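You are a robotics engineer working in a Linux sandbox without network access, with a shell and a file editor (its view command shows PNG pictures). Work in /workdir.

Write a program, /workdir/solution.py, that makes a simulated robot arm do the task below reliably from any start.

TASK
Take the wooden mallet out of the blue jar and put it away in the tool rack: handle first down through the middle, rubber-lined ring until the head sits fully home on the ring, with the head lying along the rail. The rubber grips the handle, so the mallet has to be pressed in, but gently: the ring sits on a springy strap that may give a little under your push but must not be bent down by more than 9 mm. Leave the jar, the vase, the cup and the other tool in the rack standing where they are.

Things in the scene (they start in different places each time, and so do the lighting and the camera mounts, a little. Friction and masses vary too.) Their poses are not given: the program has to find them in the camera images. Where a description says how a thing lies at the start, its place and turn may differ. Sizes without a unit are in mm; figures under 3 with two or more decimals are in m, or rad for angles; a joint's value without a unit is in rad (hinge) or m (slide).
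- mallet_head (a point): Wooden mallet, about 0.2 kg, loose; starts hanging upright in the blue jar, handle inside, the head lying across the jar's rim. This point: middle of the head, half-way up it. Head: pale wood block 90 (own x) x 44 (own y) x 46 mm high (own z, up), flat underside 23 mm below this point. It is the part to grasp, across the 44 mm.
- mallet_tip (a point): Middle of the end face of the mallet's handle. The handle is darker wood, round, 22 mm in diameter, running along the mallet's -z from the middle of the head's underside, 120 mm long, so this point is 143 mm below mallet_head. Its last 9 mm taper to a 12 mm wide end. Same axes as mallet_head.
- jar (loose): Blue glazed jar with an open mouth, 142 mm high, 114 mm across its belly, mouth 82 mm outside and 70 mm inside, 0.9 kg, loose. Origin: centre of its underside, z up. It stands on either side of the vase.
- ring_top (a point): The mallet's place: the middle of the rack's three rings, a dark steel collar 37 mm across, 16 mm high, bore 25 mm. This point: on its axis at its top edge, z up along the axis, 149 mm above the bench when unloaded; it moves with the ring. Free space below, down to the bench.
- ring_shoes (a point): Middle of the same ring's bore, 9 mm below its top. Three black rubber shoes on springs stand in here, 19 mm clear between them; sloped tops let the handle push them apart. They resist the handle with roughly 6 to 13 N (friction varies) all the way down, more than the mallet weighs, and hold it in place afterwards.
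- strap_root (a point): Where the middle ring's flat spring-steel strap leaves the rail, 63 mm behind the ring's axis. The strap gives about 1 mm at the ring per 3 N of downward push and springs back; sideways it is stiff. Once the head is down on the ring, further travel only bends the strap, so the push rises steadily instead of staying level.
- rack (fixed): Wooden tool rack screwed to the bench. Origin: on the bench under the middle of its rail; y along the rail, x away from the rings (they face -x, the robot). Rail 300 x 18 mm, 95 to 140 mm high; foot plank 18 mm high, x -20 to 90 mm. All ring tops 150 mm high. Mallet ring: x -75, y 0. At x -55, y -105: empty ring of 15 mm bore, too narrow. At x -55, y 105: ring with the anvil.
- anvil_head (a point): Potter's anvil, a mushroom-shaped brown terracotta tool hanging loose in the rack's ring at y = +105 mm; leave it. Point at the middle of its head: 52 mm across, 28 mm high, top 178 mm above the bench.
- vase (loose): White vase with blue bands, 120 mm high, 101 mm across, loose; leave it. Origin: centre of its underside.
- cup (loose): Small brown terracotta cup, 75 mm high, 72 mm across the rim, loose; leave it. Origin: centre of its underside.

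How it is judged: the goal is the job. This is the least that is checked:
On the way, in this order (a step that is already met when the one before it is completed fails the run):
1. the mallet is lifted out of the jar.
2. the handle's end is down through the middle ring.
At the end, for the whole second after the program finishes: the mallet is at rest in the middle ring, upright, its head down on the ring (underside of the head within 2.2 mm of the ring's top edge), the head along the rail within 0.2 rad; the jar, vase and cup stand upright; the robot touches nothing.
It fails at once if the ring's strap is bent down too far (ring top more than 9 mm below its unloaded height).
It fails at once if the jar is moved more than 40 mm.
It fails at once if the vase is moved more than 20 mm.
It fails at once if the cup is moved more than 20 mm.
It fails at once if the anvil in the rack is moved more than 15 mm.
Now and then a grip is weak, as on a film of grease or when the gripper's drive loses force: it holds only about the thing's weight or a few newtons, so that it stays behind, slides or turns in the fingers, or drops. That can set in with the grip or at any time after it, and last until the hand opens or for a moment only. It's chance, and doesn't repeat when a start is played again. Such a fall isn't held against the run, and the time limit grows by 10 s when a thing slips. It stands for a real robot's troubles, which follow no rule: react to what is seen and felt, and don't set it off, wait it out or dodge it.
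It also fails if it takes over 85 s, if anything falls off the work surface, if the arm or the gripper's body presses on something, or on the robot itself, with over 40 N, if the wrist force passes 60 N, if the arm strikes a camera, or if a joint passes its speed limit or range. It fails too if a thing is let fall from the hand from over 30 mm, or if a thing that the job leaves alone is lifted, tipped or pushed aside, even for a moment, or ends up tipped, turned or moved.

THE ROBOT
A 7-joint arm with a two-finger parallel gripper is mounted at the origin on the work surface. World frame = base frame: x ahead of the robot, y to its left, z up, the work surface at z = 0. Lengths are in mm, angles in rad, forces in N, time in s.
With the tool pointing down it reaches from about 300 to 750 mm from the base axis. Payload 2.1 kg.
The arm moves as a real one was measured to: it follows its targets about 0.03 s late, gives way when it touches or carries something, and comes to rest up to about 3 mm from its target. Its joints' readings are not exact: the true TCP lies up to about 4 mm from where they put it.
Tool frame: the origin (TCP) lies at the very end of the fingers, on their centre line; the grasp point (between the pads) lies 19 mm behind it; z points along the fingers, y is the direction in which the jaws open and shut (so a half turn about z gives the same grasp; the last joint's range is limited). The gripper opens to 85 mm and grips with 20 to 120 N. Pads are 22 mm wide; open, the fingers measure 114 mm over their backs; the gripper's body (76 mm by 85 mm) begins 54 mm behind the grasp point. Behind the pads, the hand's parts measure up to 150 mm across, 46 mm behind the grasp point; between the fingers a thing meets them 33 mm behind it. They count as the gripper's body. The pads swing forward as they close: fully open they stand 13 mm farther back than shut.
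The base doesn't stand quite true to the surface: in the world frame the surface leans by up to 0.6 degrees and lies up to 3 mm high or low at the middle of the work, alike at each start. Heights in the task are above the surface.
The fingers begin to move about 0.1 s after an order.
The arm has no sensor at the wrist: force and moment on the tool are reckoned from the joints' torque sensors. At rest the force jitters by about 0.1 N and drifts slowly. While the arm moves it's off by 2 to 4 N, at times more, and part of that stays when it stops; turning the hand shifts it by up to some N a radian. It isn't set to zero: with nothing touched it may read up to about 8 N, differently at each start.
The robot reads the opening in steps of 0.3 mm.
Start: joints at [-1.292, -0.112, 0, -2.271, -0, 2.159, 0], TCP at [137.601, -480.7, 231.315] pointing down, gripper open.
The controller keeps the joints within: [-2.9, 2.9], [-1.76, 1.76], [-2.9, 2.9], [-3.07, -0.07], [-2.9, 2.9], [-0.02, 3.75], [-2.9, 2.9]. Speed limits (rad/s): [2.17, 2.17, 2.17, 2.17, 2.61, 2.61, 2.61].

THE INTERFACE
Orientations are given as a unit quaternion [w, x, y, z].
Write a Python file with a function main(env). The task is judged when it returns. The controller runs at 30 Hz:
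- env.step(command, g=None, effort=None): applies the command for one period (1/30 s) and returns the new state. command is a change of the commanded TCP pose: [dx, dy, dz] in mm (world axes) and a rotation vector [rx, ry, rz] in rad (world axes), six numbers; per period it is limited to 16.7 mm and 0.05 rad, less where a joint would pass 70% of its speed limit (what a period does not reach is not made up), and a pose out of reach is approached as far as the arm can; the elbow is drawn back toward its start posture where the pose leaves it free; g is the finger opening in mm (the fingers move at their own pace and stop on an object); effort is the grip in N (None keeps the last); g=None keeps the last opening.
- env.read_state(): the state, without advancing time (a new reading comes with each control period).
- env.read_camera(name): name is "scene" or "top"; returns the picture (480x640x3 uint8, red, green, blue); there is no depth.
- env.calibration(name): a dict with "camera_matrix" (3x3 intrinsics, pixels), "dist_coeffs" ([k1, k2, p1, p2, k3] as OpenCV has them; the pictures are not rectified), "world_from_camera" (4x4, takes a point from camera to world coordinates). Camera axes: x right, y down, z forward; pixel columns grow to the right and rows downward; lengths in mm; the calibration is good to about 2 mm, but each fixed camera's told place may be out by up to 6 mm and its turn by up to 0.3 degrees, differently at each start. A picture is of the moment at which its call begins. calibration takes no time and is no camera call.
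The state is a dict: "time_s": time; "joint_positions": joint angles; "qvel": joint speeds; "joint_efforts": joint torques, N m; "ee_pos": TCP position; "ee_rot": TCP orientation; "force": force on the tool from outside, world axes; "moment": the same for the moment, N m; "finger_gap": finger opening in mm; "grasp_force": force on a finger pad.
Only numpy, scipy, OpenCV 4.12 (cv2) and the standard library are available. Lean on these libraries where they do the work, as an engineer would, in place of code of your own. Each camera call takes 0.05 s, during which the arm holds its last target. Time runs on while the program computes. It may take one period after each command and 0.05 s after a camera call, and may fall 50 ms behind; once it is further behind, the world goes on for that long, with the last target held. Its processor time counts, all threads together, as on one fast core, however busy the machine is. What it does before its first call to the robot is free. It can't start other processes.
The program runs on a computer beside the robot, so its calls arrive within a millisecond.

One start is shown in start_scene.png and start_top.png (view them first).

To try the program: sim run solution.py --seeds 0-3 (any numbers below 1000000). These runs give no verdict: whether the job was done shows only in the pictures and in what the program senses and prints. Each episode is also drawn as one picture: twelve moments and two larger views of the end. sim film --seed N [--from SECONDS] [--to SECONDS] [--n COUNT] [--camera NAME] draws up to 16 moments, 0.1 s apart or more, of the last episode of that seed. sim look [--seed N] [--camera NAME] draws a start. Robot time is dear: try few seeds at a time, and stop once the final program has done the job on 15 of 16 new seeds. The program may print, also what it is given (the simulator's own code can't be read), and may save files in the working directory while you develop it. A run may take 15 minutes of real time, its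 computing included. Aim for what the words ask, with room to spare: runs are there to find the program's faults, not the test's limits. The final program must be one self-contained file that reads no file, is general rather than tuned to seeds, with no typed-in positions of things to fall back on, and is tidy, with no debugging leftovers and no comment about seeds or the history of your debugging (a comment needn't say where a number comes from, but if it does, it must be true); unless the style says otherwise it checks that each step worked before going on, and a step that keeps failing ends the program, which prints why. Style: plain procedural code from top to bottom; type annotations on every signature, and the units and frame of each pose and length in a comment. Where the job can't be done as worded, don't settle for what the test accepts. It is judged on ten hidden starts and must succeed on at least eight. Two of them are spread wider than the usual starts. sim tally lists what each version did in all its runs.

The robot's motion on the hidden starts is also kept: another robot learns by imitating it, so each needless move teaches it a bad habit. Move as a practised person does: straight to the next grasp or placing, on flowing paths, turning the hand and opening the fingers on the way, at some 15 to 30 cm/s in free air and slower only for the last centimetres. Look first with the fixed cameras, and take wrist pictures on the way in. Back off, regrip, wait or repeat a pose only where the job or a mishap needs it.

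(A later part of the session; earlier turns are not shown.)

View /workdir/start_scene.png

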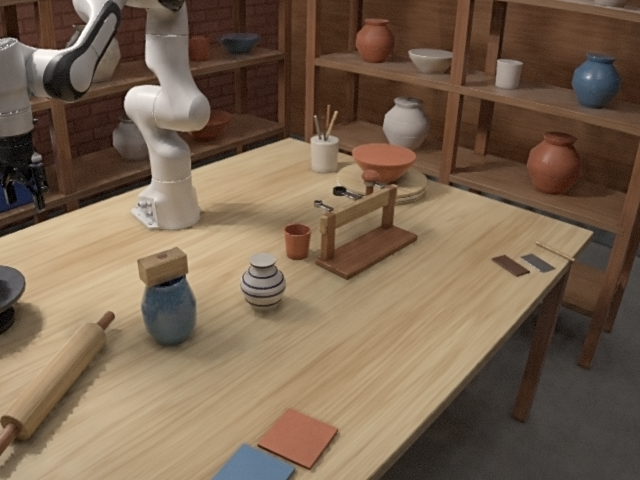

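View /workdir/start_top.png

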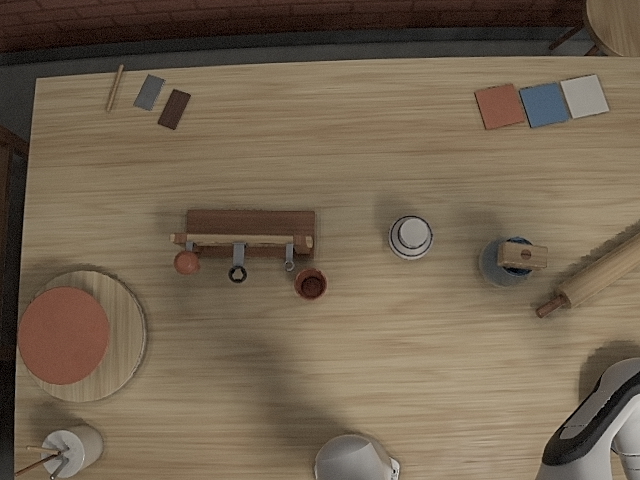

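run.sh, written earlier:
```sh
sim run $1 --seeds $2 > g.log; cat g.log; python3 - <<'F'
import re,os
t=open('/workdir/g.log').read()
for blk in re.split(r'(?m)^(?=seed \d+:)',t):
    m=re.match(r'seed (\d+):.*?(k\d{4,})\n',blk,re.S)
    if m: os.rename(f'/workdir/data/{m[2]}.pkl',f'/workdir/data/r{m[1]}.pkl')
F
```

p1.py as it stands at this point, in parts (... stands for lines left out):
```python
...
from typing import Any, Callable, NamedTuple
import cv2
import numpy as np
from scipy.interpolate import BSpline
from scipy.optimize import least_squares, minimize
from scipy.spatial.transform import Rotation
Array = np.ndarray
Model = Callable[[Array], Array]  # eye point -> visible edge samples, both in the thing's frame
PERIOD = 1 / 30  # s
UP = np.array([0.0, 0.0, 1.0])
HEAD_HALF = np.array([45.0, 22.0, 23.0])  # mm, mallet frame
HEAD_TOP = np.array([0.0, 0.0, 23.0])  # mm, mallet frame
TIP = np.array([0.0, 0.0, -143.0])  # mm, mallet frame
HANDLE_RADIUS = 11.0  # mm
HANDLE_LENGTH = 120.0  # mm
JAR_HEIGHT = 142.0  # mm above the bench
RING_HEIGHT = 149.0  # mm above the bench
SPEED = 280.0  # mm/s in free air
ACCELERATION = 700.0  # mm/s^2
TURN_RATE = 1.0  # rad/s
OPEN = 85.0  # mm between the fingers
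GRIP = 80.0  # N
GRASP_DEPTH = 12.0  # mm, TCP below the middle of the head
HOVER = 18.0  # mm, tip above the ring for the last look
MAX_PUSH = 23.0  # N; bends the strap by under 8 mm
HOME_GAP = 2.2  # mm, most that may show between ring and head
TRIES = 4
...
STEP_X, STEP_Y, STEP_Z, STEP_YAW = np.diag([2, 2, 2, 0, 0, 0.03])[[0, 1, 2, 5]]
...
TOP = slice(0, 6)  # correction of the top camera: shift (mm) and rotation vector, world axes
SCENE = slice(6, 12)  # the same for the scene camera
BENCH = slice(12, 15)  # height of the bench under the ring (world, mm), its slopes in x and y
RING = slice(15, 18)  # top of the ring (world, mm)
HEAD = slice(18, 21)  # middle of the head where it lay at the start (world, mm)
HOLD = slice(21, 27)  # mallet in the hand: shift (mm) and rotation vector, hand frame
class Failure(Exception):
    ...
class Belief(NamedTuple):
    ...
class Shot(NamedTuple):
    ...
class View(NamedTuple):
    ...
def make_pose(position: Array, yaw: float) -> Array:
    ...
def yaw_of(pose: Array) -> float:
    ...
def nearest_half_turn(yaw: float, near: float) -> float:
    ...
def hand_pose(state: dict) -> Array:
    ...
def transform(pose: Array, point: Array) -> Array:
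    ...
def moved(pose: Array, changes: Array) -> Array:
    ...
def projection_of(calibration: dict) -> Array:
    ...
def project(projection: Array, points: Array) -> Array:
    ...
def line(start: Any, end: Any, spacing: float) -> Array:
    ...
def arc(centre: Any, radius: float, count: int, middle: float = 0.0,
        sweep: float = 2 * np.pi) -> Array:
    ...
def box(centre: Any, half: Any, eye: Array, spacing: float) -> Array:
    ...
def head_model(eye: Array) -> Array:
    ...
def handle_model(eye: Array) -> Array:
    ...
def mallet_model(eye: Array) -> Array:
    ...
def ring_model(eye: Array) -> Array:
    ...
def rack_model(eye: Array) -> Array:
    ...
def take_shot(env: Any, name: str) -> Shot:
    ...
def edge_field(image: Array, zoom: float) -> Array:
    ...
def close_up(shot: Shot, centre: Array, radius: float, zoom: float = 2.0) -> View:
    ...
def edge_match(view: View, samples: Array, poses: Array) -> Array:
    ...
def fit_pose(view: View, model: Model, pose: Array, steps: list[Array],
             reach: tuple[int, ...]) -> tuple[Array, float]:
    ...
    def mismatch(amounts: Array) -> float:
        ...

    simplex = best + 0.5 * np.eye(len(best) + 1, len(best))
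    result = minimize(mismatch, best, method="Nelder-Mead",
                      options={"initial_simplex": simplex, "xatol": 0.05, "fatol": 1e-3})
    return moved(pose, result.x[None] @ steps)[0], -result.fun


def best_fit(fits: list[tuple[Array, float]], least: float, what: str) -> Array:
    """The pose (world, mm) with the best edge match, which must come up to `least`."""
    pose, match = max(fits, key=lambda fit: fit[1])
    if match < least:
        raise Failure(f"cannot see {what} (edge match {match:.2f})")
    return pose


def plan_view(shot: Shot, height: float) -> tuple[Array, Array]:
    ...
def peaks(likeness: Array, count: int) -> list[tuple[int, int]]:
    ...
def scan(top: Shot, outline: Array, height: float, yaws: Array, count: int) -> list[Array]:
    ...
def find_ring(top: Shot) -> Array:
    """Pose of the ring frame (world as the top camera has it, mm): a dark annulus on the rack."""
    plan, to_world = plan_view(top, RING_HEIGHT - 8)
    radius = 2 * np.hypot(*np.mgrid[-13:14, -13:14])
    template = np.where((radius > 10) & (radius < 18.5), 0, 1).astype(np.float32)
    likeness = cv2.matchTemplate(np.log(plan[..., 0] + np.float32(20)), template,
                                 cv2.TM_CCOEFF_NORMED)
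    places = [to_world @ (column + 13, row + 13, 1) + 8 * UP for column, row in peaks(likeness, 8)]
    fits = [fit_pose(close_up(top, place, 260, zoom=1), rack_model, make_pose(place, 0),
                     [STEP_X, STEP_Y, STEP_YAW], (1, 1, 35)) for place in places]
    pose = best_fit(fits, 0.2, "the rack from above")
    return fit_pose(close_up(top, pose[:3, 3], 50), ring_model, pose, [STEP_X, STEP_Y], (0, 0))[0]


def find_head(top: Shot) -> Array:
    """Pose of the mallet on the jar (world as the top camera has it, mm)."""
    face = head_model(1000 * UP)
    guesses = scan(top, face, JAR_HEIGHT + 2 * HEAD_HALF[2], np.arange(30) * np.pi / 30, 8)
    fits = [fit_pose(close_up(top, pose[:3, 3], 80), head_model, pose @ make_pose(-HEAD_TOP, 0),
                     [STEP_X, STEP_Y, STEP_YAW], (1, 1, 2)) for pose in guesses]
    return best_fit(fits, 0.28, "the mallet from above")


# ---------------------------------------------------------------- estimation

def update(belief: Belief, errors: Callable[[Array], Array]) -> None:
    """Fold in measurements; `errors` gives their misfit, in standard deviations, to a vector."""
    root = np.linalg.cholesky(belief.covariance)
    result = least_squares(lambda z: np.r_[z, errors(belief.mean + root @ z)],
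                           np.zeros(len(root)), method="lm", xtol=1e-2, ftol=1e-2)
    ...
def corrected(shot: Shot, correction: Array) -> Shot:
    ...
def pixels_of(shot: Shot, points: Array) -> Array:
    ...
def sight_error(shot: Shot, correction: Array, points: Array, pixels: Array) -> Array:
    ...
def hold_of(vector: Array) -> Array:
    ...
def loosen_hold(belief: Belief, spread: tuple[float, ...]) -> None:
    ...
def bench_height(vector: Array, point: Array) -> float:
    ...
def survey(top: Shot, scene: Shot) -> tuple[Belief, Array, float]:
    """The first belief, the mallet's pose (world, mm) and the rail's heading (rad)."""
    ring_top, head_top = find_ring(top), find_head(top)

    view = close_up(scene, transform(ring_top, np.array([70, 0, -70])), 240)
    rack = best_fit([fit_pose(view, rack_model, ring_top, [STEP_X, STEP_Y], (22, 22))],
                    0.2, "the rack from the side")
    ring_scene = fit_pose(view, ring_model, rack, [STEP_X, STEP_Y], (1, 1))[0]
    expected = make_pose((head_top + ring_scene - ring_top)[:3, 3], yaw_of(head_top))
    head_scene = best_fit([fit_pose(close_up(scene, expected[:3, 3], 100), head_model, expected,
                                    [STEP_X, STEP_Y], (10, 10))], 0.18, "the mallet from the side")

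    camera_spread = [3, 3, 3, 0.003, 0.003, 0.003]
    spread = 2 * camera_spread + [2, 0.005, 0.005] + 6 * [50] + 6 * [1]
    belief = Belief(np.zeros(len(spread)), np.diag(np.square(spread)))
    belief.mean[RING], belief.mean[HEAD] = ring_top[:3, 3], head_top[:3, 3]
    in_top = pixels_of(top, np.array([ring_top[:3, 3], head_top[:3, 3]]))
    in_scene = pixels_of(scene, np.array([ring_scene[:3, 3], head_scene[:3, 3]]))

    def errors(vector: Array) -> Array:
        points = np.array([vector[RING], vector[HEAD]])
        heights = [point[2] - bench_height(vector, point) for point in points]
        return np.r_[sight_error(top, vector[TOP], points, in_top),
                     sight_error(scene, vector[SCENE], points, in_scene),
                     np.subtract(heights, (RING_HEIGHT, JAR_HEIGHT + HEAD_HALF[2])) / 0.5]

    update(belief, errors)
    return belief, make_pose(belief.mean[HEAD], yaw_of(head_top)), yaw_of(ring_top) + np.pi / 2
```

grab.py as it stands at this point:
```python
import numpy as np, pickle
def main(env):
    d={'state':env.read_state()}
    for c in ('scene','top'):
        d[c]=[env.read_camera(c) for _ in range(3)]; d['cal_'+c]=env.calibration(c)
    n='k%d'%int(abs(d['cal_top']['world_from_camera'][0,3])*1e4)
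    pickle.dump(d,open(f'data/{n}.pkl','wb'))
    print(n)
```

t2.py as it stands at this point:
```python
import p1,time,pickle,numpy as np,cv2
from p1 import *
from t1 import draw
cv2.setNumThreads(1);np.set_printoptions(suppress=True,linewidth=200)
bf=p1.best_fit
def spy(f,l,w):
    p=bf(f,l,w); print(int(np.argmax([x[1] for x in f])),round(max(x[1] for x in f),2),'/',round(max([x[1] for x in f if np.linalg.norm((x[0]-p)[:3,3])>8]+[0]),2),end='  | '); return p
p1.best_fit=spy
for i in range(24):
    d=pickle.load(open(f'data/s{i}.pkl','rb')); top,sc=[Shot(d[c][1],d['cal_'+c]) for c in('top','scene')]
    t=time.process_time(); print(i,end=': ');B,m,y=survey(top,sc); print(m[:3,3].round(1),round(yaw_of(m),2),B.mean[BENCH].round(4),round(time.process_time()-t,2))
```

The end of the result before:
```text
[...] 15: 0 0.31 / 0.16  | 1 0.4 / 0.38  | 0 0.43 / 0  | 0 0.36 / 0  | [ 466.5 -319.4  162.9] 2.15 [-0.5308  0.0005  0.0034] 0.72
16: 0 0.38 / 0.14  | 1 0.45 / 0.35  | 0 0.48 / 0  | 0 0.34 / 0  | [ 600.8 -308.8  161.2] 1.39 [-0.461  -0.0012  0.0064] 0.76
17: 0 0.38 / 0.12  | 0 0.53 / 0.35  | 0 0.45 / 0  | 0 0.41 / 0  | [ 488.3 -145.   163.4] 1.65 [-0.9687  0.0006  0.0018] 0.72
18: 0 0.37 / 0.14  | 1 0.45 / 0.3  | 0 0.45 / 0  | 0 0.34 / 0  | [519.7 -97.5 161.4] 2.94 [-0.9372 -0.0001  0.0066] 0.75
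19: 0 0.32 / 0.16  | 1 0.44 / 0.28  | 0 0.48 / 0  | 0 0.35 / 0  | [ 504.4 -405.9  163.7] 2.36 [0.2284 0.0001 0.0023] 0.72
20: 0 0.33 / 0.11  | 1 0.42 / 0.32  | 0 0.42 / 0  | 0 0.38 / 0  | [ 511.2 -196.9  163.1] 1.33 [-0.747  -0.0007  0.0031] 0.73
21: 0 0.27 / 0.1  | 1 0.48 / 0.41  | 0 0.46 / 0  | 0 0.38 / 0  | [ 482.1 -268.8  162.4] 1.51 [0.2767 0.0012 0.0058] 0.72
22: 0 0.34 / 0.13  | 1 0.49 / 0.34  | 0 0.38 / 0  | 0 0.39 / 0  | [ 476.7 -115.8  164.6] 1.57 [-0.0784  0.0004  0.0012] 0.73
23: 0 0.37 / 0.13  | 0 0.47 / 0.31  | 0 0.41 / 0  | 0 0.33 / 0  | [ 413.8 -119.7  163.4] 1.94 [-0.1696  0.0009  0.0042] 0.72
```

```bash
cd /workdir; python3 - <<'E'
s=open('p1.py').read()
a=s.index("def find_head"); b=s.index("# ---------------------------------------------------------------- estimation")
s=s[:a]+'''def find_head(top: Shot, scene: Shot, offset: Array) -> tuple[Array, Array]:
    """Poses of the mallet on the jar (mm) in the world as either camera has it.

    `offset` (mm) is about how far the scene camera's world lies from the top camera's.
    """
    fits = []
    for face in scan(top, head_model(1000 * UP), JAR_HEIGHT + 2 * HEAD_HALF[2],
                     np.arange(24) * np.pi / 24, 8):
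        above, top_match = fit_pose(close_up(top, face[:3, 3], 80), head_model,
                                    face @ make_pose(-HEAD_TOP, 0),
                                    [STEP_X / 2, STEP_Y / 2, STEP_YAW], (4, 4, 4))
        expected = make_pose(offset, 0) @ above
        beside, scene_match = fit_pose(close_up(scene, expected[:3, 3], 90), head_model, expected,
                                       [STEP_X, STEP_Y], (10, 10))
        fits.append(((above, beside), (top_match + scene_match) / 2))
    return best_fit(fits, 0.26, "the mallet on the jar")


'''+s[b:]
s=s.replace('''def best_fit(fits: list[tuple[Array, float]], least: float, what: str) -> Array:
    """The pose (world, mm) with the best edge match, which must come up to `least`."""
    pose, match =''','''def best_fit(fits: list[tuple[Any, float]], least: float, what: str) -> Any:
    """The candidate with the best edge match, which must come up to `least`."""
    candidate, match =''').replace('''(edge match {match:.2f})")
    return pose''','''(edge match {match:.2f})")
    return candidate''').replace("peaks(likeness, 8)","peaks(likeness, 5)")
s=s.replace("    ring_top, head_top = find_ring(top), find_head(top)\n\n","    ring_top = find_ring(top)\n")
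a=s.index("    expected = make_pose((head_top"); b=s.index("    camera_spread")
s=s[:a]+"    head_top, head_scene = find_head(top, scene, (ring_scene - ring_top)[:3, 3])\n\n"+s[b:]
open('p1.py','w').write(s)
E
cat > p2.py <<'E'


def note_grasp(env: Any, belief: Belief, mallet: Array) -> None:
    """Set the hold after gripping the head of the mallet that lay at `mallet` (world, mm).

    The jaws centre the head and square it up; it keeps its place and tilt along the pads.
    """
    hold = np.linalg.inv(hand_pose(env.read_state())) @ mallet
    belief.mean[HOLD] = hold[0, 3], 0, hold[2, 3], 0, np.arctan2(hold[0, 2], hold[2, 2]), 0
    loosen_hold(belief, (2, 0.7, 1.5, 0.008, 0.02, 0.01))


def note_first_grasp(env: Any, belief: Belief) -> None:
    """Tie the hold to where the head lay, and see how far the jaws have pushed it over."""
    hand, scene = hand_pose(env.read_state()), take_shot(env, "scene")
    expected = hand @ hold_of(belief.mean)
    shot = corrected(scene, belief.mean[SCENE])
    seen, match = fit_pose(close_up(shot, expected[:3, 3], 80), head_model, expected,
                           [np.r_[2 * hand[:3, 1], 0, 0, 0]], (6,))
    pixels, to_hand = pixels_of(shot, seen[:3, 3]), np.linalg.inv(hand)

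    def errors(vector: Array) -> Array:
        head = vector[HOLD][:3]
        return np.r_[(head - transform(to_hand, vector[HEAD]))[::2] / 0.7,
                     sight_error(scene, vector[SCENE], transform(hand, head), pixels)
                     * (0.7 if match > 0.15 else 0)]

    loosen_hold(belief, (30, 0.7, 30, 0.008, 0.008, 0.01))
    update(belief, errors)


def look_at_hold(env: Any, belief: Belief) -> bool:
    """Measure the carried mallet with the scene camera; False if it isn't seen in the hand."""
    hand, scene = hand_pose(env.read_state()), take_shot(env, "scene")
    expected = hand @ hold_of(belief.mean)
    shot = corrected(scene, belief.mean[SCENE])
    view = close_up(shot, transform(expected, TIP / 2), 150)
    across = np.r_[2 * shot.calibration["world_from_camera"][:3, 0], 0, 0, 0]
    seen, match = fit_pose(view, mallet_model, expected, [across, STEP_Z], (4, 2))
    slides = [np.r_[2 * hand[:3, 0], 0, 0, 0], np.r_[2 * hand[:3, 2], 0, 0, 0],
              np.r_[0, 0, 0, 0.04 * hand[:3, 1]]]
    slipped, slipped_match = fit_pose(view, mallet_model, seen, slides, (4, 14, 12))
    if slipped_match > match + 0.04:
        print("The mallet has shifted in the fingers.")
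        seen, match = slipped, slipped_match
        loosen_hold(belief, (4, 0.7, 15, 0.008, 0.3, 0.01))
    if match < 0.2:
        return False
    marks = (np.zeros(3), TIP)
    pixels = pixels_of(shot, np.array([transform(seen, mark) for mark in marks]))

    def errors(vector: Array) -> Array:
        mallet = hand @ hold_of(vector)
        points = np.array([transform(mallet, mark) for mark in marks])
        return sight_error(scene, vector[SCENE], points, pixels) / np.sqrt(len(marks))

    update(belief, errors)
    return True


# ---------------------------------------------------------------- motion

def plan_path(start: Array, via: list[Array], goal: Array,
              straight: tuple[float, float]) -> tuple[Array, Array]:
    """A smooth path between hand poses, drawn toward the `via` points (all world, mm).

    The hand turns on the way, but not on the first and last `straight` mm. Returns changes
    from `start` (as in `moved`), evenly spaced, and the time (s) at which each is due.
    """
    points = np.array([start[:3, 3], *via, goal[:3, 3]]) - start[:3, 3]
    degree, share = min(2, len(points) - 1), np.linspace(0, 1, 200)
    knots = np.pad(np.linspace(0, 1, len(points) - degree + 1), degree, mode="edge")
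    curve = BSpline(knots, points, degree)
    length = np.r_[0, np.cumsum(np.linalg.norm(np.diff(curve(share), axis=0), axis=1) + 1e-4)]
    along = share * length[-1]
    shifts = curve(np.interp(along, length, share))
    lead_out, lead_in = np.minimum(np.divide(straight, length[-1]), 0.35)
    turned = np.interp(share, (lead_out, 1 - lead_in), (0, 1))
    turn = Rotation.from_matrix(goal[:3, :3] @ start[:3, :3].T).as_rotvec()
    turns = np.outer(turned ** 2 * (3 - 2 * turned), turn)

    bend = np.linalg.norm(np.gradient(np.gradient(shifts, along, axis=0), along, axis=0), axis=1)
    twist = np.linalg.norm(np.gradient(turns, along, axis=0), axis=1)
    limit = 1 / np.maximum(np.maximum(bend / (2 * ACCELERATION), (twist / TURN_RATE) ** 2),
                           SPEED ** -2)
    limit[[0, -1]] = 0
    speed = np.sqrt(np.min(limit + 2 * ACCELERATION * np.abs(along - along[:, None]), axis=1))
    times = np.r_[0, np.cumsum(2 * np.diff(along) / (speed[1:] + speed[:-1]))]
    return np.hstack([shifts, turns]), times


def glide(env: Any, via: list[Array], goal: Array, straight: tuple[float, float] = (0, 0),
          opening: float | None = None) -> bool:
    """Follow `plan_path` to `goal` (world, mm), with the fingers set to `opening` (mm).

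    Without an opening the hand is carrying; if it loses its load, it brakes and returns False.
    """
    state = env.read_state()
    gap = state["finger_gap"]
    changes, times = plan_path(hand_pose(state), via, goal, straight)
    ticks = np.arange(0, times[-1] + PERIOD, PERIOD)
    commands = np.column_stack([np.convolve(np.diff(np.interp(ticks, times, change)), [0.25] * 4)
                                for change in changes.T])
    for command in commands:
        state = env.step(command, opening)
        if opening is None and state["finger_gap"] < gap - 8:
            for share in np.linspace(0.8, 0, 6):
                env.step(share * command)
            return False
    return True


def fingers_hold(state: dict, width: float) -> bool:
    """Whether the fingers have stopped on something `width` mm wide."""
    return abs(state["finger_gap"] - width) < 4


def close_on(env: Any, width: float) -> bool:
    """Close the fingers, slowly for the last bit, on something `width` mm wide."""
    still = np.zeros(6)
    for _ in range(20):
        if env.step(still, width + 6, 20)["finger_gap"] < width + 22:
            break
    for opening in width + np.array([4, 2, 0, -2, -4]):
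        env.step(still, opening)
    for _ in range(4):
        state = env.step(still, 0, GRIP)
    return fingers_hold(state, width)


def let_go(env: Any, rise: float) -> None:
    """Open the fingers and draw the hand back along them by `rise` mm."""
    clear = min(env.read_state()["finger_gap"] + 14, OPEN - 5)
    for _ in range(20):
        state = env.step(np.zeros(6), OPEN)
        if state["finger_gap"] > clear:
            break
    else:
        raise Failure("the fingers do not open")
    glide(env, [], hand_pose(state) @ make_pose(rise * UP, 0), opening=OPEN)


# ---------------------------------------------------------------- the job

def grasp_head(env: Any, mallet: Array, rail: float) -> bool:
    """Grip the upright mallet (pose: world, mm) from above; `rail` is the rail's heading."""
    hand = hand_pose(env.read_state())
    spot = mallet[:3, 3] - GRASP_DEPTH * UP
    bearing = np.arctan2(spot[1], spot[0])
    yaws = [yaw for yaw in yaw_of(mallet) + np.pi * np.arange(-2, 3) if abs(bearing - yaw) < 2.5]
    yaw = min(yaws, key=lambda option: abs(option - yaw_of(hand)))
    far = np.linalg.norm((spot - hand[:3, 3])[:2]) > 15
    via = [spot + 100 * UP, spot + 10 * UP] if far else [spot + 30 * UP]
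    glide(env, via, make_pose(spot, yaw), (0, 60), OPEN)
    return close_on(env, 2 * HEAD_HALF[1])


def hand_for(belief: Belief, height: float, yaw: float) -> Array:
    """Hand pose (world, mm) that holds the mallet upright on the ring's axis, heading `yaw`,
    with its tip `height` mm above the ring."""
    mallet = make_pose(belief.mean[RING] + height * UP - TIP, yaw)
    return mallet @ np.linalg.inv(hold_of(belief.mean))


def tip_depth(state: dict, belief: Belief) -> float:
    """How far (mm) the held mallet's tip is below the top of the unloaded ring."""
    return belief.mean[RING][2] - transform(hand_pose(state) @ hold_of(belief.mean), TIP)[2]


def carry(env: Any, belief: Belief, yaw: float) -> bool:
    """Draw the mallet straight out of the jar and swing it over the ring; False if it is lost."""
    start, goal = env.read_state()["ee_pos"], hand_for(belief, HOVER, yaw)
    via = [start + 90 * UP, start + 185 * UP, goal[:3, 3] + 45 * UP]
    return glide(env, via, goal, (20, 15))


def press(env: Any, belief: Belief, final_depth: float) -> str:
    """Push the mallet down until its tip is `final_depth` mm into the ring or its head lands.

    Returns "in", "blocked" if the handle would not go in, or "lost" if it left the fingers.
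    """
    state = env.read_state()
    gap, free, sliding = state["finger_gap"], [state["force"]], []
    outcome, speed, push = "blocked", 0.0, 0.0
    for _ in range(round(10 / PERIOD)):
        depth = tip_depth(state, belief)
        force = state["force"] - np.median(free, axis=0)
        push = force[2]
        if depth < 0 and push < 3:
            free.append(state["force"])
        elif 50 < depth < HANDLE_LENGTH - 6:
            sliding.append(push)

        # The push peaks some 18 mm in, as the shoes spread, and stays level until the head lands.
        level = np.median(sliding[-20:]) if len(sliding) > 10 else 13
        landed = depth > HANDLE_LENGTH - 6 and push > np.clip(level + 4, 14, MAX_PUSH - 3)
        if not fingers_hold(state, gap):
            outcome = "lost"
            break
        if landed or depth > final_depth:
            outcome = "in"
            break
        sideways = np.linalg.norm(force[:2])
        if push > np.interp(depth, (7, 15), (10, MAX_PUSH)) or sideways > 20:
            break

        left = min(final_depth, HANDLE_LENGTH) - depth
        speed = min(speed + 8, np.interp(depth, (-12, 0, 22, 40), (45, 25, 25, 100)),
                    np.interp(left, (5, 35), (15, 100)))
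        yielding = 0.04 * force[:2] * max(0, 1 - 2.5 / max(sideways, 1e-6))
        state = env.step(np.r_[yielding, -speed * PERIOD, 0, 0, 0])

    # Arm and strap together give about 0.7 mm a newton: take that back, so that nothing springs.
    for share in (0.1, 0.2, 0.3, 0.25, 0.15):
        env.step(np.r_[0.7 * max(push - 2, 0) * share * UP, 0, 0, 0])
    return outcome


def insert(env: Any, belief: Belief, yaw: float, final_depth: float) -> bool:
    """Aim the hovering mallet and press it in, as `press` does; False if it is lost."""
    sight = (belief.mean[RING] - env.calibration("scene")["world_from_camera"][:3, 3]) * (1, 1, 0)
    # The aim is least sure along the camera's line of sight, so a miss is made up there.
    for shift in (0, 6, -6, 0):
        if not look_at_hold(env, belief):
            return False
        offset = make_pose(shift * sight / np.linalg.norm(sight), 0)
        if not glide(env, [], offset @ hand_for(belief, HOVER - 6, yaw)):
            return False
        outcome = press(env, belief, final_depth)
        if outcome != "blocked" or tip_depth(env.read_state(), belief) > 50:
            return outcome != "lost"
        print("The handle did not enter the ring; aiming again.")
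        if not glide(env, [], offset @ hand_for(belief, HOVER, yaw)):
            return False
    raise Failure("the handle keeps missing the ring")


def see_upright(env: Any, belief: Belief, guess: Array, steps: list[Array],
                reach: tuple[int, ...]) -> Array | None:
    """The resting mallet's pose near `guess` (world, mm), if the scene camera sees it there."""
    scene = corrected(take_shot(env, "scene"), belief.mean[SCENE])
    pose, match = fit_pose(close_up(scene, guess[:3, 3], 150), head_model, guess, steps, reach)
    return pose if match > 0.22 else None


def put_away(env: Any) -> None:
    """The whole job; raises Failure if it cannot be finished."""
    belief, mallet, rail = survey(take_shot(env, "top"), take_shot(env, "scene"))
    in_ring = False
    for attempt in range(TRIES):
        if grasp_head(env, mallet, rail):
            note_grasp(env, belief, mallet)
            if attempt == 0:
                note_first_grasp(env, belief)
            mallet = hand_pose(env.read_state()) @ hold_of(belief.mean)
            yaw = nearest_half_turn(rail, yaw_of(mallet))
            if in_ring:
                press(env, belief, HANDLE_LENGTH + 30)
            else:
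                in_ring = carry(env, belief, yaw) and insert(env, belief, yaw, HANDLE_LENGTH + 30)
        let_go(env, 65 if in_ring else 10)
        if in_ring:
            guess = make_pose(belief.mean[RING] + 75 * UP, yaw_of(hand_pose(env.read_state())))
            mallet = see_upright(env, belief, guess, [STEP_Z, STEP_YAW], (30, 3))
        else:
            mallet = see_upright(env, belief, mallet, [STEP_X, STEP_Y, STEP_YAW], (8, 8, 10))
        if mallet is None:
            raise Failure("lost sight of the mallet")
        gap = mallet[2, 3] - HEAD_HALF[2] - belief.mean[RING][2]
        if in_ring:
            print('gap',gap,nearest_half_turn(yaw_of(mallet),rail)-rail)
        if in_ring and gap < 4:
            print("The mallet is home in the ring.")
            return
    raise Failure(f"the mallet is not home after {TRIES} grasps")


def main(env: Any) -> None:
    """Put the mallet away, or say why not."""
    try:
        put_away(env)
    except Failure as failure:
        print(f"Stopped: {failure}.")
E
cat > wrap.py <<'E'

# ---- development harness
import pickle as _pk, sys as _sys
_main=main; _fit=fit_pose
class _Env:
    def __init__(s,e): s.e=e; s.log=[]; s.shots=[]; s.g=85; s.t0=None; s.done=False; s.fault=None
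    def step(s,c,g=None,effort=None):
        f=_sys._getframe(1); tag=f.f_code.co_name+'<'+f.f_back.f_code.co_name
        if g is not None: s.g=g
        if s.fault and not s.done:
            t=s.e.read_state()['time_s']
            if s.t0 is None and s.fault[0] in tag: s.t0=t
            if s.t0 is not None and t-s.t0>=s.fault[1]:
                if s.g>50: s.done=True
                elif t-s.t0>s.fault[1]+s.fault[2]: s.done=True; g=0
                else: g=s.fault[3]
        st=s.e.step(c,g,effort); s.log.append((tag,np.array(c),st)); return st
    def read_state(s): return s.e.read_state()
    def calibration(s,n): return s.e.calibration(n)
    def read_camera(s,n):
        st=s.e.read_state(); im=s.e.read_camera(n); s.shots.append((_sys._getframe(2).f_code.co_name,n,im,s.e.calibration(n),st)); return im
FITS=[]
def fit_pose(view,model,pose,steps,reach):
    p,m=_fit(view,model,pose,steps,reach); n=_sys._getframe(1).f_code.co_name
    if n in('note_first_grasp','look_at_hold','see_upright','see_in_ring','see_on_jar'):
        print('  ',n,round(m,2),(p-pose)[:3,3].round(1),Rotation.from_matrix(p[:3,:3]@pose[:3,:3].T).as_rotvec().round(2)); FITS.append((n,len(_E.shots)-1,model.__name__,p,m))
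    return p,m
def main(env):
    global _E
    np.set_printoptions(suppress=True,linewidth=200)
    _E=e=_Env(env); n='k%d'%int(abs(env.calibration('top')['world_from_camera'][0,3])*1e4)
    e.fault=FAULTS.get(n)
    try: _main(e)
    finally:
        t=env.read_state()['time_s']; take_shot(e,'top'); take_shot(e,'scene')
        print('t',round(t,1),e.fault,n); _pk.dump((e.log,e.shots,FITS),open(f'data/{n}.pkl','wb'))
E
cat > mk.py <<'E'
import sys,pickle,os
F=eval(sys.argv[1]) if len(sys.argv)>1 else {}
key=lambda i:'k%d'%int(abs(pickle.load(open(f'data/s{i}.pkl','rb'))['cal_top']['world_from_camera'][0,3])*1e4)
if os.path.exists('p1.py'): open('solution.py','w').write(open('p1.py').read()+open('p2.py').read())
open('dev.py','w').write(open('solution.py').read()+'\nFAULTS=%r\n'%{key(i):v for i,v in F.items()}+open('wrap.py').read())
E
sed -i "s/np.linalg.norm((x\[0\]-p)\[:3,3\])>8/np.abs(np.array(x[0])-p).max()>8/" t2.py; OMP_NUM_THREADS=1 OPENBLAS_NUM_THREADS=1 python3 t2.py | cut -d'|' -f3- ; python3 mk.py; sh run.sh dev.py 5-12
```

```text
 0 0.46 / 0.24  | [564.8 -82.6 164.6] 0.08 [0.0889 0.0003 0.0016] 0.7
 1 0.4 / 0.25  | [ 434.2 -217.3  160.7] 1.18 [-1.4441  0.0028  0.0073] 0.65
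 1 0.45 / 0.24  | [ 565.8 -277.6  163. ] 2.63 [ 0.2821 -0.      0.0054] 0.66
 0 0.48 / 0.32  | [ 416.1 -107.2  164. ] 1.38 [-0.1917  0.0012  0.0022] 0.64
 0 0.45 / 0.24  | [ 411.3 -235.5  162.4] 1.58 [-0.33    0.0012  0.005 ] 0.65
 1 0.46 / 0.23  | [ 567.8 -248.2  163.6] 1.0 [-0.5614  0.0004  0.0024] 0.65
 1 0.38 / 0.21  | [ 600.  -237.1  164.3] 0.34 [-0.0235 -0.0002  0.002 ] 0.66
 1 0.42 / 0.29  | [ 648.5 -256.2  165. ] 0.08 [ 0.2281 -0.0001  0.0004] 0.69
 0 0.45 / 0.24  | [ 590.8 -239.   162.5] 1.34 [-1.0007 -0.0003  0.003 ] 0.67
 1 0.41 / 0.26  | [470.6 -45.5 164.5] 1.36 [0.3805 0.0012 0.0031] 0.66
 1 0.44 / 0.25  | [ 500.6 -173.2  162.4] 0.84 [-0.728   0.      0.0065] 0.67
 0 0.52 / 0.24  | [552.9 -48.4 162.5] 0.68 [-0.8076 -0.0015  0.0041] 0.73
 0 0.42 / 0.24  | [ 509.8 -169.5  161.1] 2.16 [-1.3958 -0.0007  0.0051] 0.67
 1 0.37 / 0.3  | [ 496.7 -160.4  164.6] 0.07 [-0.3152  0.      0.0003] 0.79
 0 0.39 / 0.24  | [ 445.9 -153.2  163.3] 1.68 [0.0339 0.0011 0.0044] 0.71
 1 0.38 / 0.27  | [ 466.7 -319.5  162.8] 2.15 [-0.5835  0.0006  0.0037] 0.68
 1 0.4 / 0.24  | [ 600.9 -308.9  161.2] 1.39 [-0.464  -0.0012  0.0065] 0.68
 0 0.47 / 0.32  | [ 488.3 -144.9  163.4] 1.65 [-0.97    0.0006  0.0018] 0.65
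 1 0.4 / 0.25  | [519.7 -97.2 161.4] 2.94 [-0.9189 -0.0001  0.0065] 0.66
 1 0.39 / 0.24  | [ 504.4 -406.   163.7] 2.36 [0.2253 0.0001 0.0023] 0.68
 1 0.4 / 0.27  | [ 511.2 -196.9  163.2] 1.33 [-0.7445 -0.0007  0.0031] 0.68
 0 0.43 / 0.24  | [ 482.2 -268.7  162.4] 1.52 [0.2776 0.0012 0.0058] 0.67
 1 0.45 / 0.25  | [ 476.9 -115.8  164.6] 1.57 [-0.0932  0.0004  0.0013] 0.75
 0 0.43 / 0.23  | [ 415.6 -121.   163.2] 1.99 [-0.3835  0.0009  0.0042] 0.65
seed 5: ran (13.19 s, 0.84 s of it while the program computed)
  peaks (forces smoothed over 0.04 s; joint_speed as a share of its limit): {'wrist_N': 17.31, 'joint_speed': 0.49}
  printed:
       note_first_grasp 0.34 [-0.1  0.1 -0. ] [0. 0. 0.]
       look_at_hold 0.39 [-0.5 -0.4 -0.7] [0. 0. 0.]
       look_at_hold 0.4 [ 0.1  1.  -0. ] [-0.02  0.    0.  ]
       see_upright 0.56 [  0.    0.  -50.7] [0.   0.   0.05]
    gap 1.2564697265625 0.05054222926828178
    The mallet is home in the ring.
    t 11.8 None k2971990
seed 6: ran (13.18 s, 0.8 s of it while the program computed)
  peaks (forces smoothed over 0.04 s; joint_speed as a share of its limit): {'wrist_N': 14.95, 'joint_speed': 0.59}
  printed:
       note_first_grasp 0.19 [ 0.7 -1.9  0. ] [0. 0. 0.]
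       look_at_hold 0.54 [-2.  -1.7  0.1] [0. 0. 0.]
       look_at_hold 0.55 [-0.  -0.2 -0. ] [ 0.01 -0.   -0.  ]
       see_upright 0.48 [  0.    0.  -51.8] [0. 0. 0.]
    gap 0.19921875 0.003494044927451423
    The mallet is home in the ring.
    t 11.8 None k2889540
seed 7: ran (13.7 s, 0.82 s of it while the program computed)
  peaks (forces smoothed over 0.04 s; joint_speed as a share of its limit): {'wrist_N': 15.57, 'joint_speed': 0.38}
  printed:
       note_first_grasp 0.22 [0. 0. 0.] [0. 0. 0.]
       look_at_hold 0.38 [ 0.4  0.3 -1.8] [0. 0. 0.]
       look_at_hold 0.38 [ 0.   0.1 -0.1] [ 0. -0. -0.]
       see_upright 0.38 [  0.    0.  -51.4] [0.   0.   0.06]
    gap 0.5625 0.05868321419437317
    The mallet is home in the ring.
    t 12.3 None k2795811
seed 8: ran (13.87 s, 0.85 s of it while the program computed)
  peaks (forces smoothed over 0.04 s; joint_speed as a share of its limit): {'wrist_N': 13.55, 'joint_speed': 0.38}
  printed:
       note_first_grasp 0.19 [ 0.7 -0.2  0. ] [0. 0. 0.]
       look_at_hold 0.4 [ 0.1  0.1 -4.2] [0. 0. 0.]
       look_at_hold 0.42 [-0.6  3.7  0.7] [-0.04 -0.01  0.  ]
       see_upright 0.54 [  0.   0. -50.] [0. 0. 0.]
    gap 1.974609375 0.0027320824651084763
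    The mallet is home in the ring.
    t 12.5 None k2936428
seed 9: ran (12.9 s, 0.88 s of it while the program computed)
  peaks (forces smoothed over 0.04 s; joint_speed as a share of its limit): {'wrist_N': 17.12, 'joint_speed': 0.34}
  printed:
       note_first_grasp 0.22 [-1.1  0.2 -0. ] [0. 0. 0.]
       look_at_hold 0.45 [ 0.7  0.6 -0.8] [0. 0. 0.]
       look_at_hold 0.45 [ 0.  -0.3 -0.3] [ 0.01  0.   -0.  ]
       see_upright 0.55 [  0.    0.  -51.9] [0.   0.   0.07]
    gap 0.109375 0.07025111494706682
    The mallet is home in the ring.
    t 11.5 None k3080513
seed 10: ran (12.79 s, 0.88 s of it while the program computed)
  peaks (forces smoothed over 0.04 s; joint_speed as a share of its limit): {'wrist_N': 13.77, 'joint_speed': 0.54}
  printed:
       note_first_grasp 0.34 [-4.1  3.6 -0. ] [0. 0. 0.]
       look_at_hold 0.48 [ 0.4  0.4 -0.5] [0. 0. 0.]
       look_at_hold 0.48 [-0.  -0.2  0.1] [ 0. -0. -0.]
       see_upright 0.39 [  0.    0.  -51.9] [0.   0.   0.07]
    gap 0.134765625 0.0675819244737077
    The mallet is home in the ring.
    t 11.4 None k2896625
seed 11: ran (16.3 s, 0.83 s of it while the program computed)
  peaks (forces smoothed over 0.04 s; joint_speed as a share of its limit): {'wrist_N': 14.43, 'joint_speed': 0.53}
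  printed:
       note_first_grasp 0.31 [ 3.6 -4.4  0. ] [0. 0. 0.]
       see_upright 0.59 [-0.6  0.6  0. ] [-0.    0.   -0.03]
       look_at_hold 0.48 [-0.4 -0.3  3.6] [0. 0. 0.]
       look_at_hold 0.49 [0.1 0.5 0. ] [-0.01  0.    0.  ]
       see_upright 0.39 [  0.    0.  -52.4] [0.  0.  0.1]
    gap -0.3994140625 0.10008336889045433
    The mallet is home in the ring.
    t 14.9 None k3066669
seed 12: ran (16.55 s, 0.92 s of it while the program computed)
  peaks (forces smoothed over 0.04 s; joint_speed as a share of its limit): {'wrist_N': 18.45, 'joint_speed': 0.41}
  printed:
       note_first_grasp 0.29 [ 1.5  1.  -0. ] [0. 0. 0.]
       see_upright 0.43 [-4.7  0.6  0. ] [-0. -0.  0.]
       look_at_hold 0.45 [-2.4 -2.  -1.2] [0. 0. 0.]
       look_at_hold 0.45 [-0.  -0.1  0. ] [ 0. -0. -0.]
       see_upright 0.39 [  0.    0.  -52.3] [0.   0.   0.04]
    gap -0.263671875 0.03794828859321253
    The mallet is home in the ring.
    t 15.2 None k3017841
seed 5 drawn, picture: /workdir/pics/film_54_5.png
seed 6 drawn, picture: /workdir/pics/film_54_6.png
seed 7 drawn, picture: /workdir/pics/film_54_7.png
seed 8 drawn, picture: /workdir/pics/film_54_8.png
seed 9 drawn, picture: /workdir/pics/film_54_9.png
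seed 10 drawn, picture: /workdir/pics/film_54_10.png
seed 11 drawn, picture: /workdir/pics/film_54_11.png
seed 12 drawn, picture: /workdir/pics/film_54_12.png
8 run
```

View /workdir/pics/film_54_12.png

```bash
cd /workdir; cat > lg.py <<'E'
import pickle,sys,numpy as np
np.set_printoptions(suppress=True,linewidth=200,precision=1)
L,S,F=pickle.load(open(f'data/r{sys.argv[1]}.pkl','rb'))
for k,(tag,c,s) in enumerate(L):
    if float(sys.argv[2])<s['time_s']<float(sys.argv[3]) and k%int(sys.argv[4])==0: print(tag,round(s['time_s'],2),s['ee_pos'],s['force'],round(s['finger_gap'],1),round(s['grasp_force'],1),s['joint_positions'] if len(sys.argv)>5 else '')
E
python3 lg.py 11 4 7 2; echo; python3 lg.py 12 4 6 2; echo; python3 lg.py 8 4 7.5 4
```

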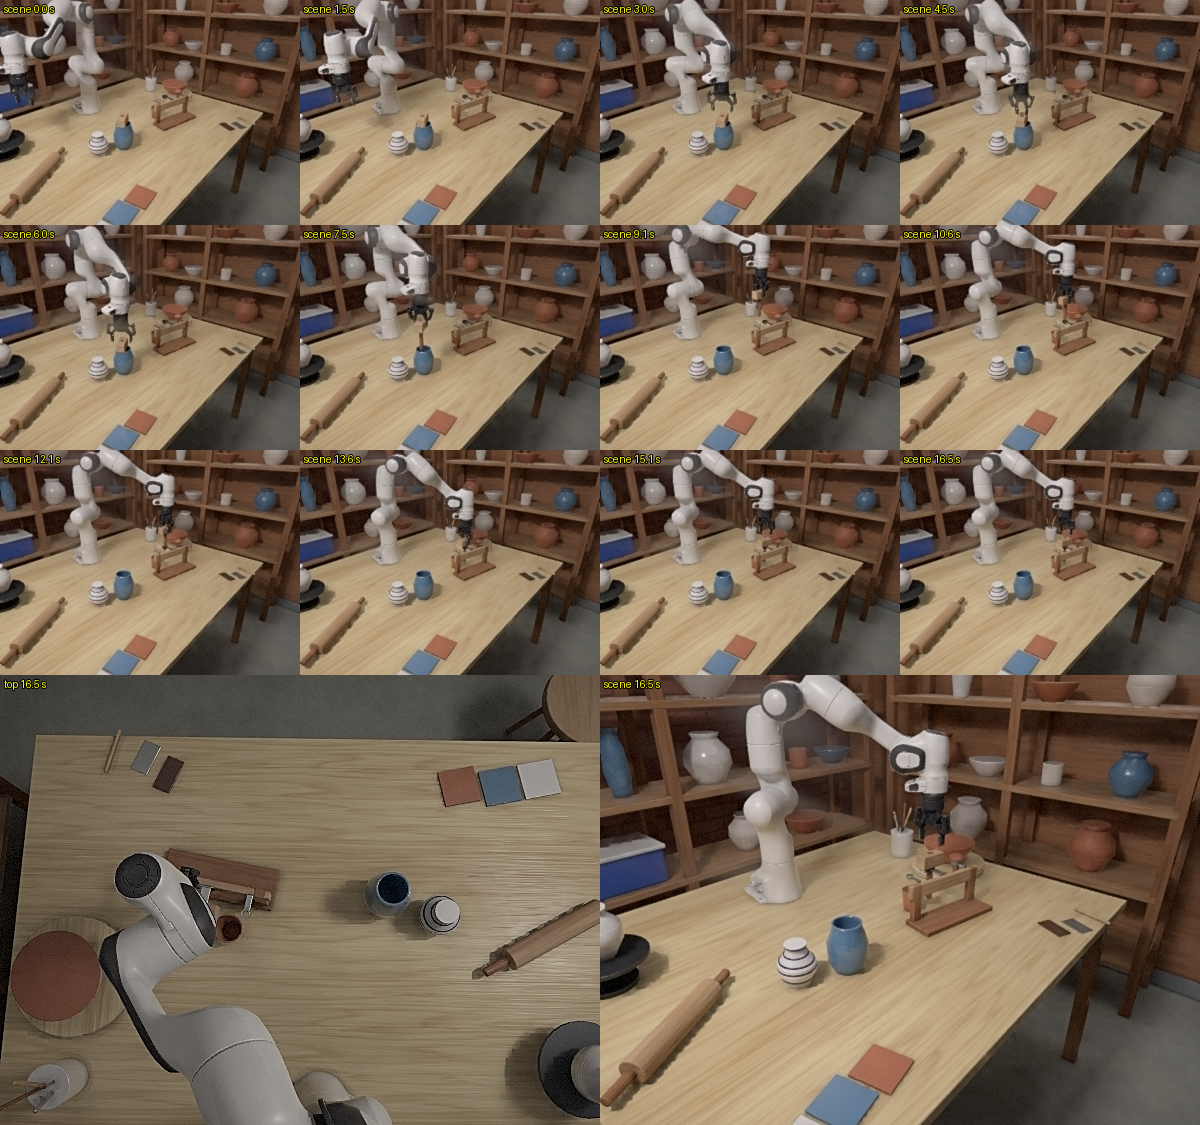

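```text
close_on<grasp_head 4.06 [553.1 -49.8 150. ] [-2.4  2.4 -0.3] 58.5 0.0 
close_on<grasp_head 4.12 [553.1 -49.9 150.2] [-2.5  2.4 -0. ] 50.4 0.0 
close_on<grasp_head 4.19 [553.2 -49.7 150.4] [-2.   2.1 -0.2] 46.3 0.0 
close_on<grasp_head 4.26 [553.4 -49.6 151. ] [-1.3  2.2 -1. ] 43.3 64.8 
close_on<grasp_head 4.33 [553.2 -49.7 150.8] [-2.9  2.4  4.2] 43.3 82.6 
glide<carry 4.44 [553.3 -49.7 150.9] [-2.4  2.1 -0.9] 43.3 81.7 
glide<carry 4.51 [553.3 -49.8 151.1] [-2.5  2.1 -2.9] 43.6 44.4 
glide<carry 4.58 [553.6 -49.9 152.8] [-2.4  1.8 -4.5] 43.9 14.8 
glide<carry 4.64 [553.9 -50.1 158.7] [-2.   2.7 -4.8] 43.9 11.8 
glide<carry 4.71 [554.2 -50.2 169.8] [-1.8  2.5 -4.3] 43.9 8.1 
glide<carry 4.78 [554.5 -50.2 185. ] [-3.   2.7 -4. ] 43.6 7.0 
glide<carry 4.84 [554.6 -50.3 202.8] [-2.1  2.1 -2.4] 33.5 0.0 
glide<carry 4.91 [554.2 -50.1 220.9] [-3.6  2.6 -0.7] 23.0 0.0 
glide<carry 4.97 [553.3 -49.9 234.3] [-2.9  1.2  0.8] 12.2 0.0 
glide<carry 5.04 [552.7 -49.7 239. ] [-2.9  2.4  0.9] 1.7 0.0 
let_go<put_away 5.11 [552.  -49.5 236.4] [-3.5  1.9 -0.2] 0.0 0.0 
let_go<put_away 5.17 [552.1 -49.6 232.5] [-2.5  1.7 -1. ] 3.7 0.0 
let_go<put_away 5.24 [553.1 -49.9 231.2] [-2.2  1.6 -1.1] 13.2 0.0 
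glide<let_go 5.31 [553.3 -50.1 231.8] [-3.2  2.2 -0.7] 23.3 0.0 
glide<let_go 5.38 [553.5 -50.  232.8] [-3.3  2.1 -1.1] 33.1 0.0 
glide<let_go 5.44 [553.8 -49.9 234.5] [-3.6  2.  -1.9] 43.3 0.0 
glide<let_go 5.51 [553.9 -49.9 237.8] [-3.   2.  -2.9] 53.1 0.0 
glide<let_go 5.58 [553.9 -50.1 241.9] [-2.8  1.7 -1.7] 62.9 0.0 
glide<let_go 5.64 [553.6 -50.1 244.2] [-2.5  2.  -0.4] 72.3 0.0 
glide<grasp_head 5.82 [553.  -49.8 243. ] [-1.8  1.4 -0.9] 84.8 0.0 
glide<grasp_head 5.88 [552.7 -50.  242.4] [-1.4  0.6  0.2] 84.8 0.0 
glide<grasp_head 5.95 [552.3 -50.  239.9] [-1.4  1.   1.9] 84.8 0.0 
glide<grasp_head 6.02 [552.  -49.6 233.6] [-2.6  2.6  2.6] 84.8 0.0 
glide<grasp_head 6.08 [551.8 -49.3 222.8] [-3.7  2.8  2.2] 84.8 0.0 
glide<grasp_head 6.15 [551.7 -48.9 208.4] [-3.4  2.4  2.4] 84.8 0.0 
glide<grasp_head 6.22 [551.7 -48.4 191.8] [-2.7  2.2  1.2] 84.8 0.0 
glide<grasp_head 6.28 [551.8 -48.3 175.3] [-3.7  1.8  0.6] 84.8 0.0 
glide<grasp_head 6.35 [552.1 -48.3 162. ] [-2.5  1.6 -1.5] 84.8 0.0 
glide<grasp_head 6.42 [552.5 -48.2 153.6] [-2.3  2.4 -0.5] 84.8 0.0 
glide<grasp_head 6.48 [552.7 -48.2 149.6] [-2.6  2.3 -1. ] 84.8 0.0 
glide<grasp_head 6.55 [552.8 -48.3 148.6] [-3.3  2.7  0.4] 84.8 0.0 
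close_on<grasp_head 6.62 [552.8 -48.4 148.7] [-2.8  2.9  0.5] 84.8 0.0 
close_on<grasp_head 6.68 [552.8 -48.5 148.8] [-3.1  3.   0.3] 84.8 0.0 
close_on<grasp_head 6.75 [552.8 -48.6 148.8] [-3.2  3.   0.1] 77.4 0.0 
close_on<grasp_head 6.82 [552.8 -48.7 148.7] [-3.1  3.2 -0.5] 68.3 0.0 
close_on<grasp_head 6.88 [552.8 -48.9 148.7] [-3.1  3.2 -0.4] 58.5 0.0 
close_on<grasp_head 6.95 [552.7 -49.  148.7] [-2.9  3.5 -0.6] 50.4 0.0 

close_on<grasp_head 4.02 [ 510.3 -170.9  149.7] [-0.3  2.7  0.1] 43.3 81.5 
glide<carry 4.13 [ 510.3 -171.   149.7] [ 0.3  2.6 -1.2] 43.3 81.4 
glide<carry 4.2 [ 510.3 -171.   149.9] [-0.1  2.7 -3.2] 43.9 15.6 
glide<carry 4.27 [ 510.3 -171.1  151.7] [ 0.7  2.7 -4.2] 43.9 11.6 
glide<carry 4.33 [ 510.5 -171.4  157.8] [ 0.8  2.5 -4.9] 43.9 9.4 
glide<carry 4.4 [ 510.8 -171.7  168.8] [ 1.   1.7 -3.6] 43.9 6.4 
glide<carry 4.47 [ 510.9 -171.9  183.8] [ 1.2  2.8 -3.8] 43.6 7.2 
glide<carry 4.53 [ 511.  -171.7  201.5] [ 0.3  2.3 -2.5] 33.8 0.0 
glide<carry 4.6 [ 510.8 -171.4  219.7] [ 0.   2.  -0.2] 23.3 0.0 
glide<carry 4.67 [ 510.1 -171.   233.1] [1.3 2.5 1.4] 12.5 0.0 
glide<carry 4.73 [ 509.4 -170.7  237.9] [1.5 2.7 1. ] 2.0 0.0 
let_go<put_away 4.8 [ 508.7 -170.4  235.3] [ 0.5  2.3 -0. ] 0.0 0.0 
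let_go<put_away 4.87 [ 508.8 -170.4  231.4] [-0.1  0.9 -0.5] 3.7 0.0 
let_go<put_away 4.93 [ 509.7 -170.8  230. ] [ 0.   1.2 -0.2] 13.2 0.0 
glide<let_go 5.0 [ 510.  -171.   230.6] [0.  1.4 0.2] 23.3 0.0 
glide<let_go 5.07 [ 510.2 -170.9  231.7] [ 0.3  1.5 -0.3] 33.1 0.0 
glide<let_go 5.13 [ 510.5 -170.9  233.3] [ 0.4  1.6 -1.8] 43.3 0.0 
glide<let_go 5.2 [ 510.6 -171.1  236.6] [ 0.4  1.4 -1.5] 53.1 0.0 
glide<let_go 5.27 [ 510.5 -171.3  240.7] [ 1.1  2.  -0.6] 62.9 0.0 
glide<let_go 5.33 [ 510.2 -171.3  243. ] [ 0.5  2.  -1.2] 72.3 0.0 
glide<grasp_head 5.5 [ 509.6 -170.9  241.9] [ 0.8  1.8 -1. ] 84.8 0.0 
glide<grasp_head 5.57 [ 509.2 -170.9  241.2] [1.  1.5 0.1] 84.8 0.0 
glide<grasp_head 5.63 [ 508.6 -170.6  238.7] [1.3 1.9 1.5] 84.8 0.0 
glide<grasp_head 5.7 [ 508.  -170.   232.4] [0.9 2.2 1.7] 84.8 0.0 
glide<grasp_head 5.77 [ 507.1 -169.1  221.7] [-0.   2.   2.2] 84.8 0.0 
glide<grasp_head 5.83 [ 506.  -168.3  207.3] [1.1 1.2 2.3] 84.8 0.0 
glide<grasp_head 5.9 [ 505.  -167.9  190.8] [-0.4  2.   0.7] 84.8 0.0 
glide<grasp_head 5.97 [ 504.3 -167.9  174.5] [1.8 2.7 0.5] 84.8 0.0 

close_on<grasp_head 4.11 [ 591.4 -240.3  150.9] [-1.7  1.9  0. ] 43.3 81.1 
glide<carry 4.29 [ 591.3 -240.2  150.7] [-1.4  2.3 -0.8] 43.3 81.9 
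glide<carry 4.42 [ 591.8 -240.6  155.1] [-1.4  1.9 -2.9] 43.3 81.9 
glide<carry 4.56 [ 592.1 -240.7  176.3] [-2.   2.4 -2.5] 43.3 81.9 
glide<carry 4.69 [ 591.9 -240.6  211.4] [-0.8  2.7 -1.6] 43.3 81.9 
glide<carry 4.83 [ 591.5 -240.4  250.1] [-1.5  2.2 -2.4] 43.3 81.9 
glide<carry 4.96 [ 591.2 -240.1  283.8] [-2.4  2.2  0.7] 43.3 81.9 
glide<carry 5.09 [ 590.6 -233.5  304.5] [-1.1 -2.5  0.2] 43.3 81.9 
glide<carry 5.22 [ 589.3 -203.7  317.9] [-0.9 -1.7  0.4] 43.3 81.8 
glide<carry 5.36 [ 584.8 -162.1  328.4] [-1.5  1.   0.6] 43.3 81.8 
glide<carry 5.49 [ 579.3 -126.9  332.4] [-0.9  0.4 -0.8] 43.3 81.8 
glide<carry 5.62 [575.3 -90.7 334.7] [-1.3 -0.6 -0.1] 43.3 81.8 
glide<carry 5.76 [571.  -52.3 337.3] [-0.9 -0.6  0.2] 43.3 81.8 
glide<carry 5.89 [566.4 -15.7 338.3] [-0.9 -0.1 -0.2] 43.3 81.7 
glide<carry 6.03 [562.4  21.2 338.5] [-0.3 -0.6 -0.6] 43.3 81.7 
glide<carry 6.16 [558.1  58.6 338.5] [-0.5 -0.9  0.4] 43.3 81.7 
glide<carry 6.29 [553.2  95.5 338.1] [-0.2  0.1  0.8] 43.3 81.7 
glide<carry 6.42 [547.6 132.7 336.1] [-0.6 -1.4  0.7] 43.3 81.6 
glide<carry 6.56 [543.5 170.  332.4] [-0.5 -0.9  0.4] 43.3 81.6 
glide<carry 6.69 [539.5 206.1 326.5] [0.2 0.2 0.2] 43.3 81.6 
glide<carry 6.83 [535.6 237.6 316.5] [0.  1.2 0.3] 43.3 81.6 
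glide<carry 6.96 [534.8 252.9 303.8] [-0.5  1.9  0.7] 43.3 81.6 
glide<carry 7.09 [536.4 252.2 295.6] [-1.   1.2 -0.1] 43.3 81.6 
glide<insert 7.35 [536.5 252.5 296.5] [-0.9  0.2 -0.1] 43.3 81.6 
glide<insert 7.48 [536.  251.4 294.7] [-0.2  0.5  1. ] 43.3 81.6
```

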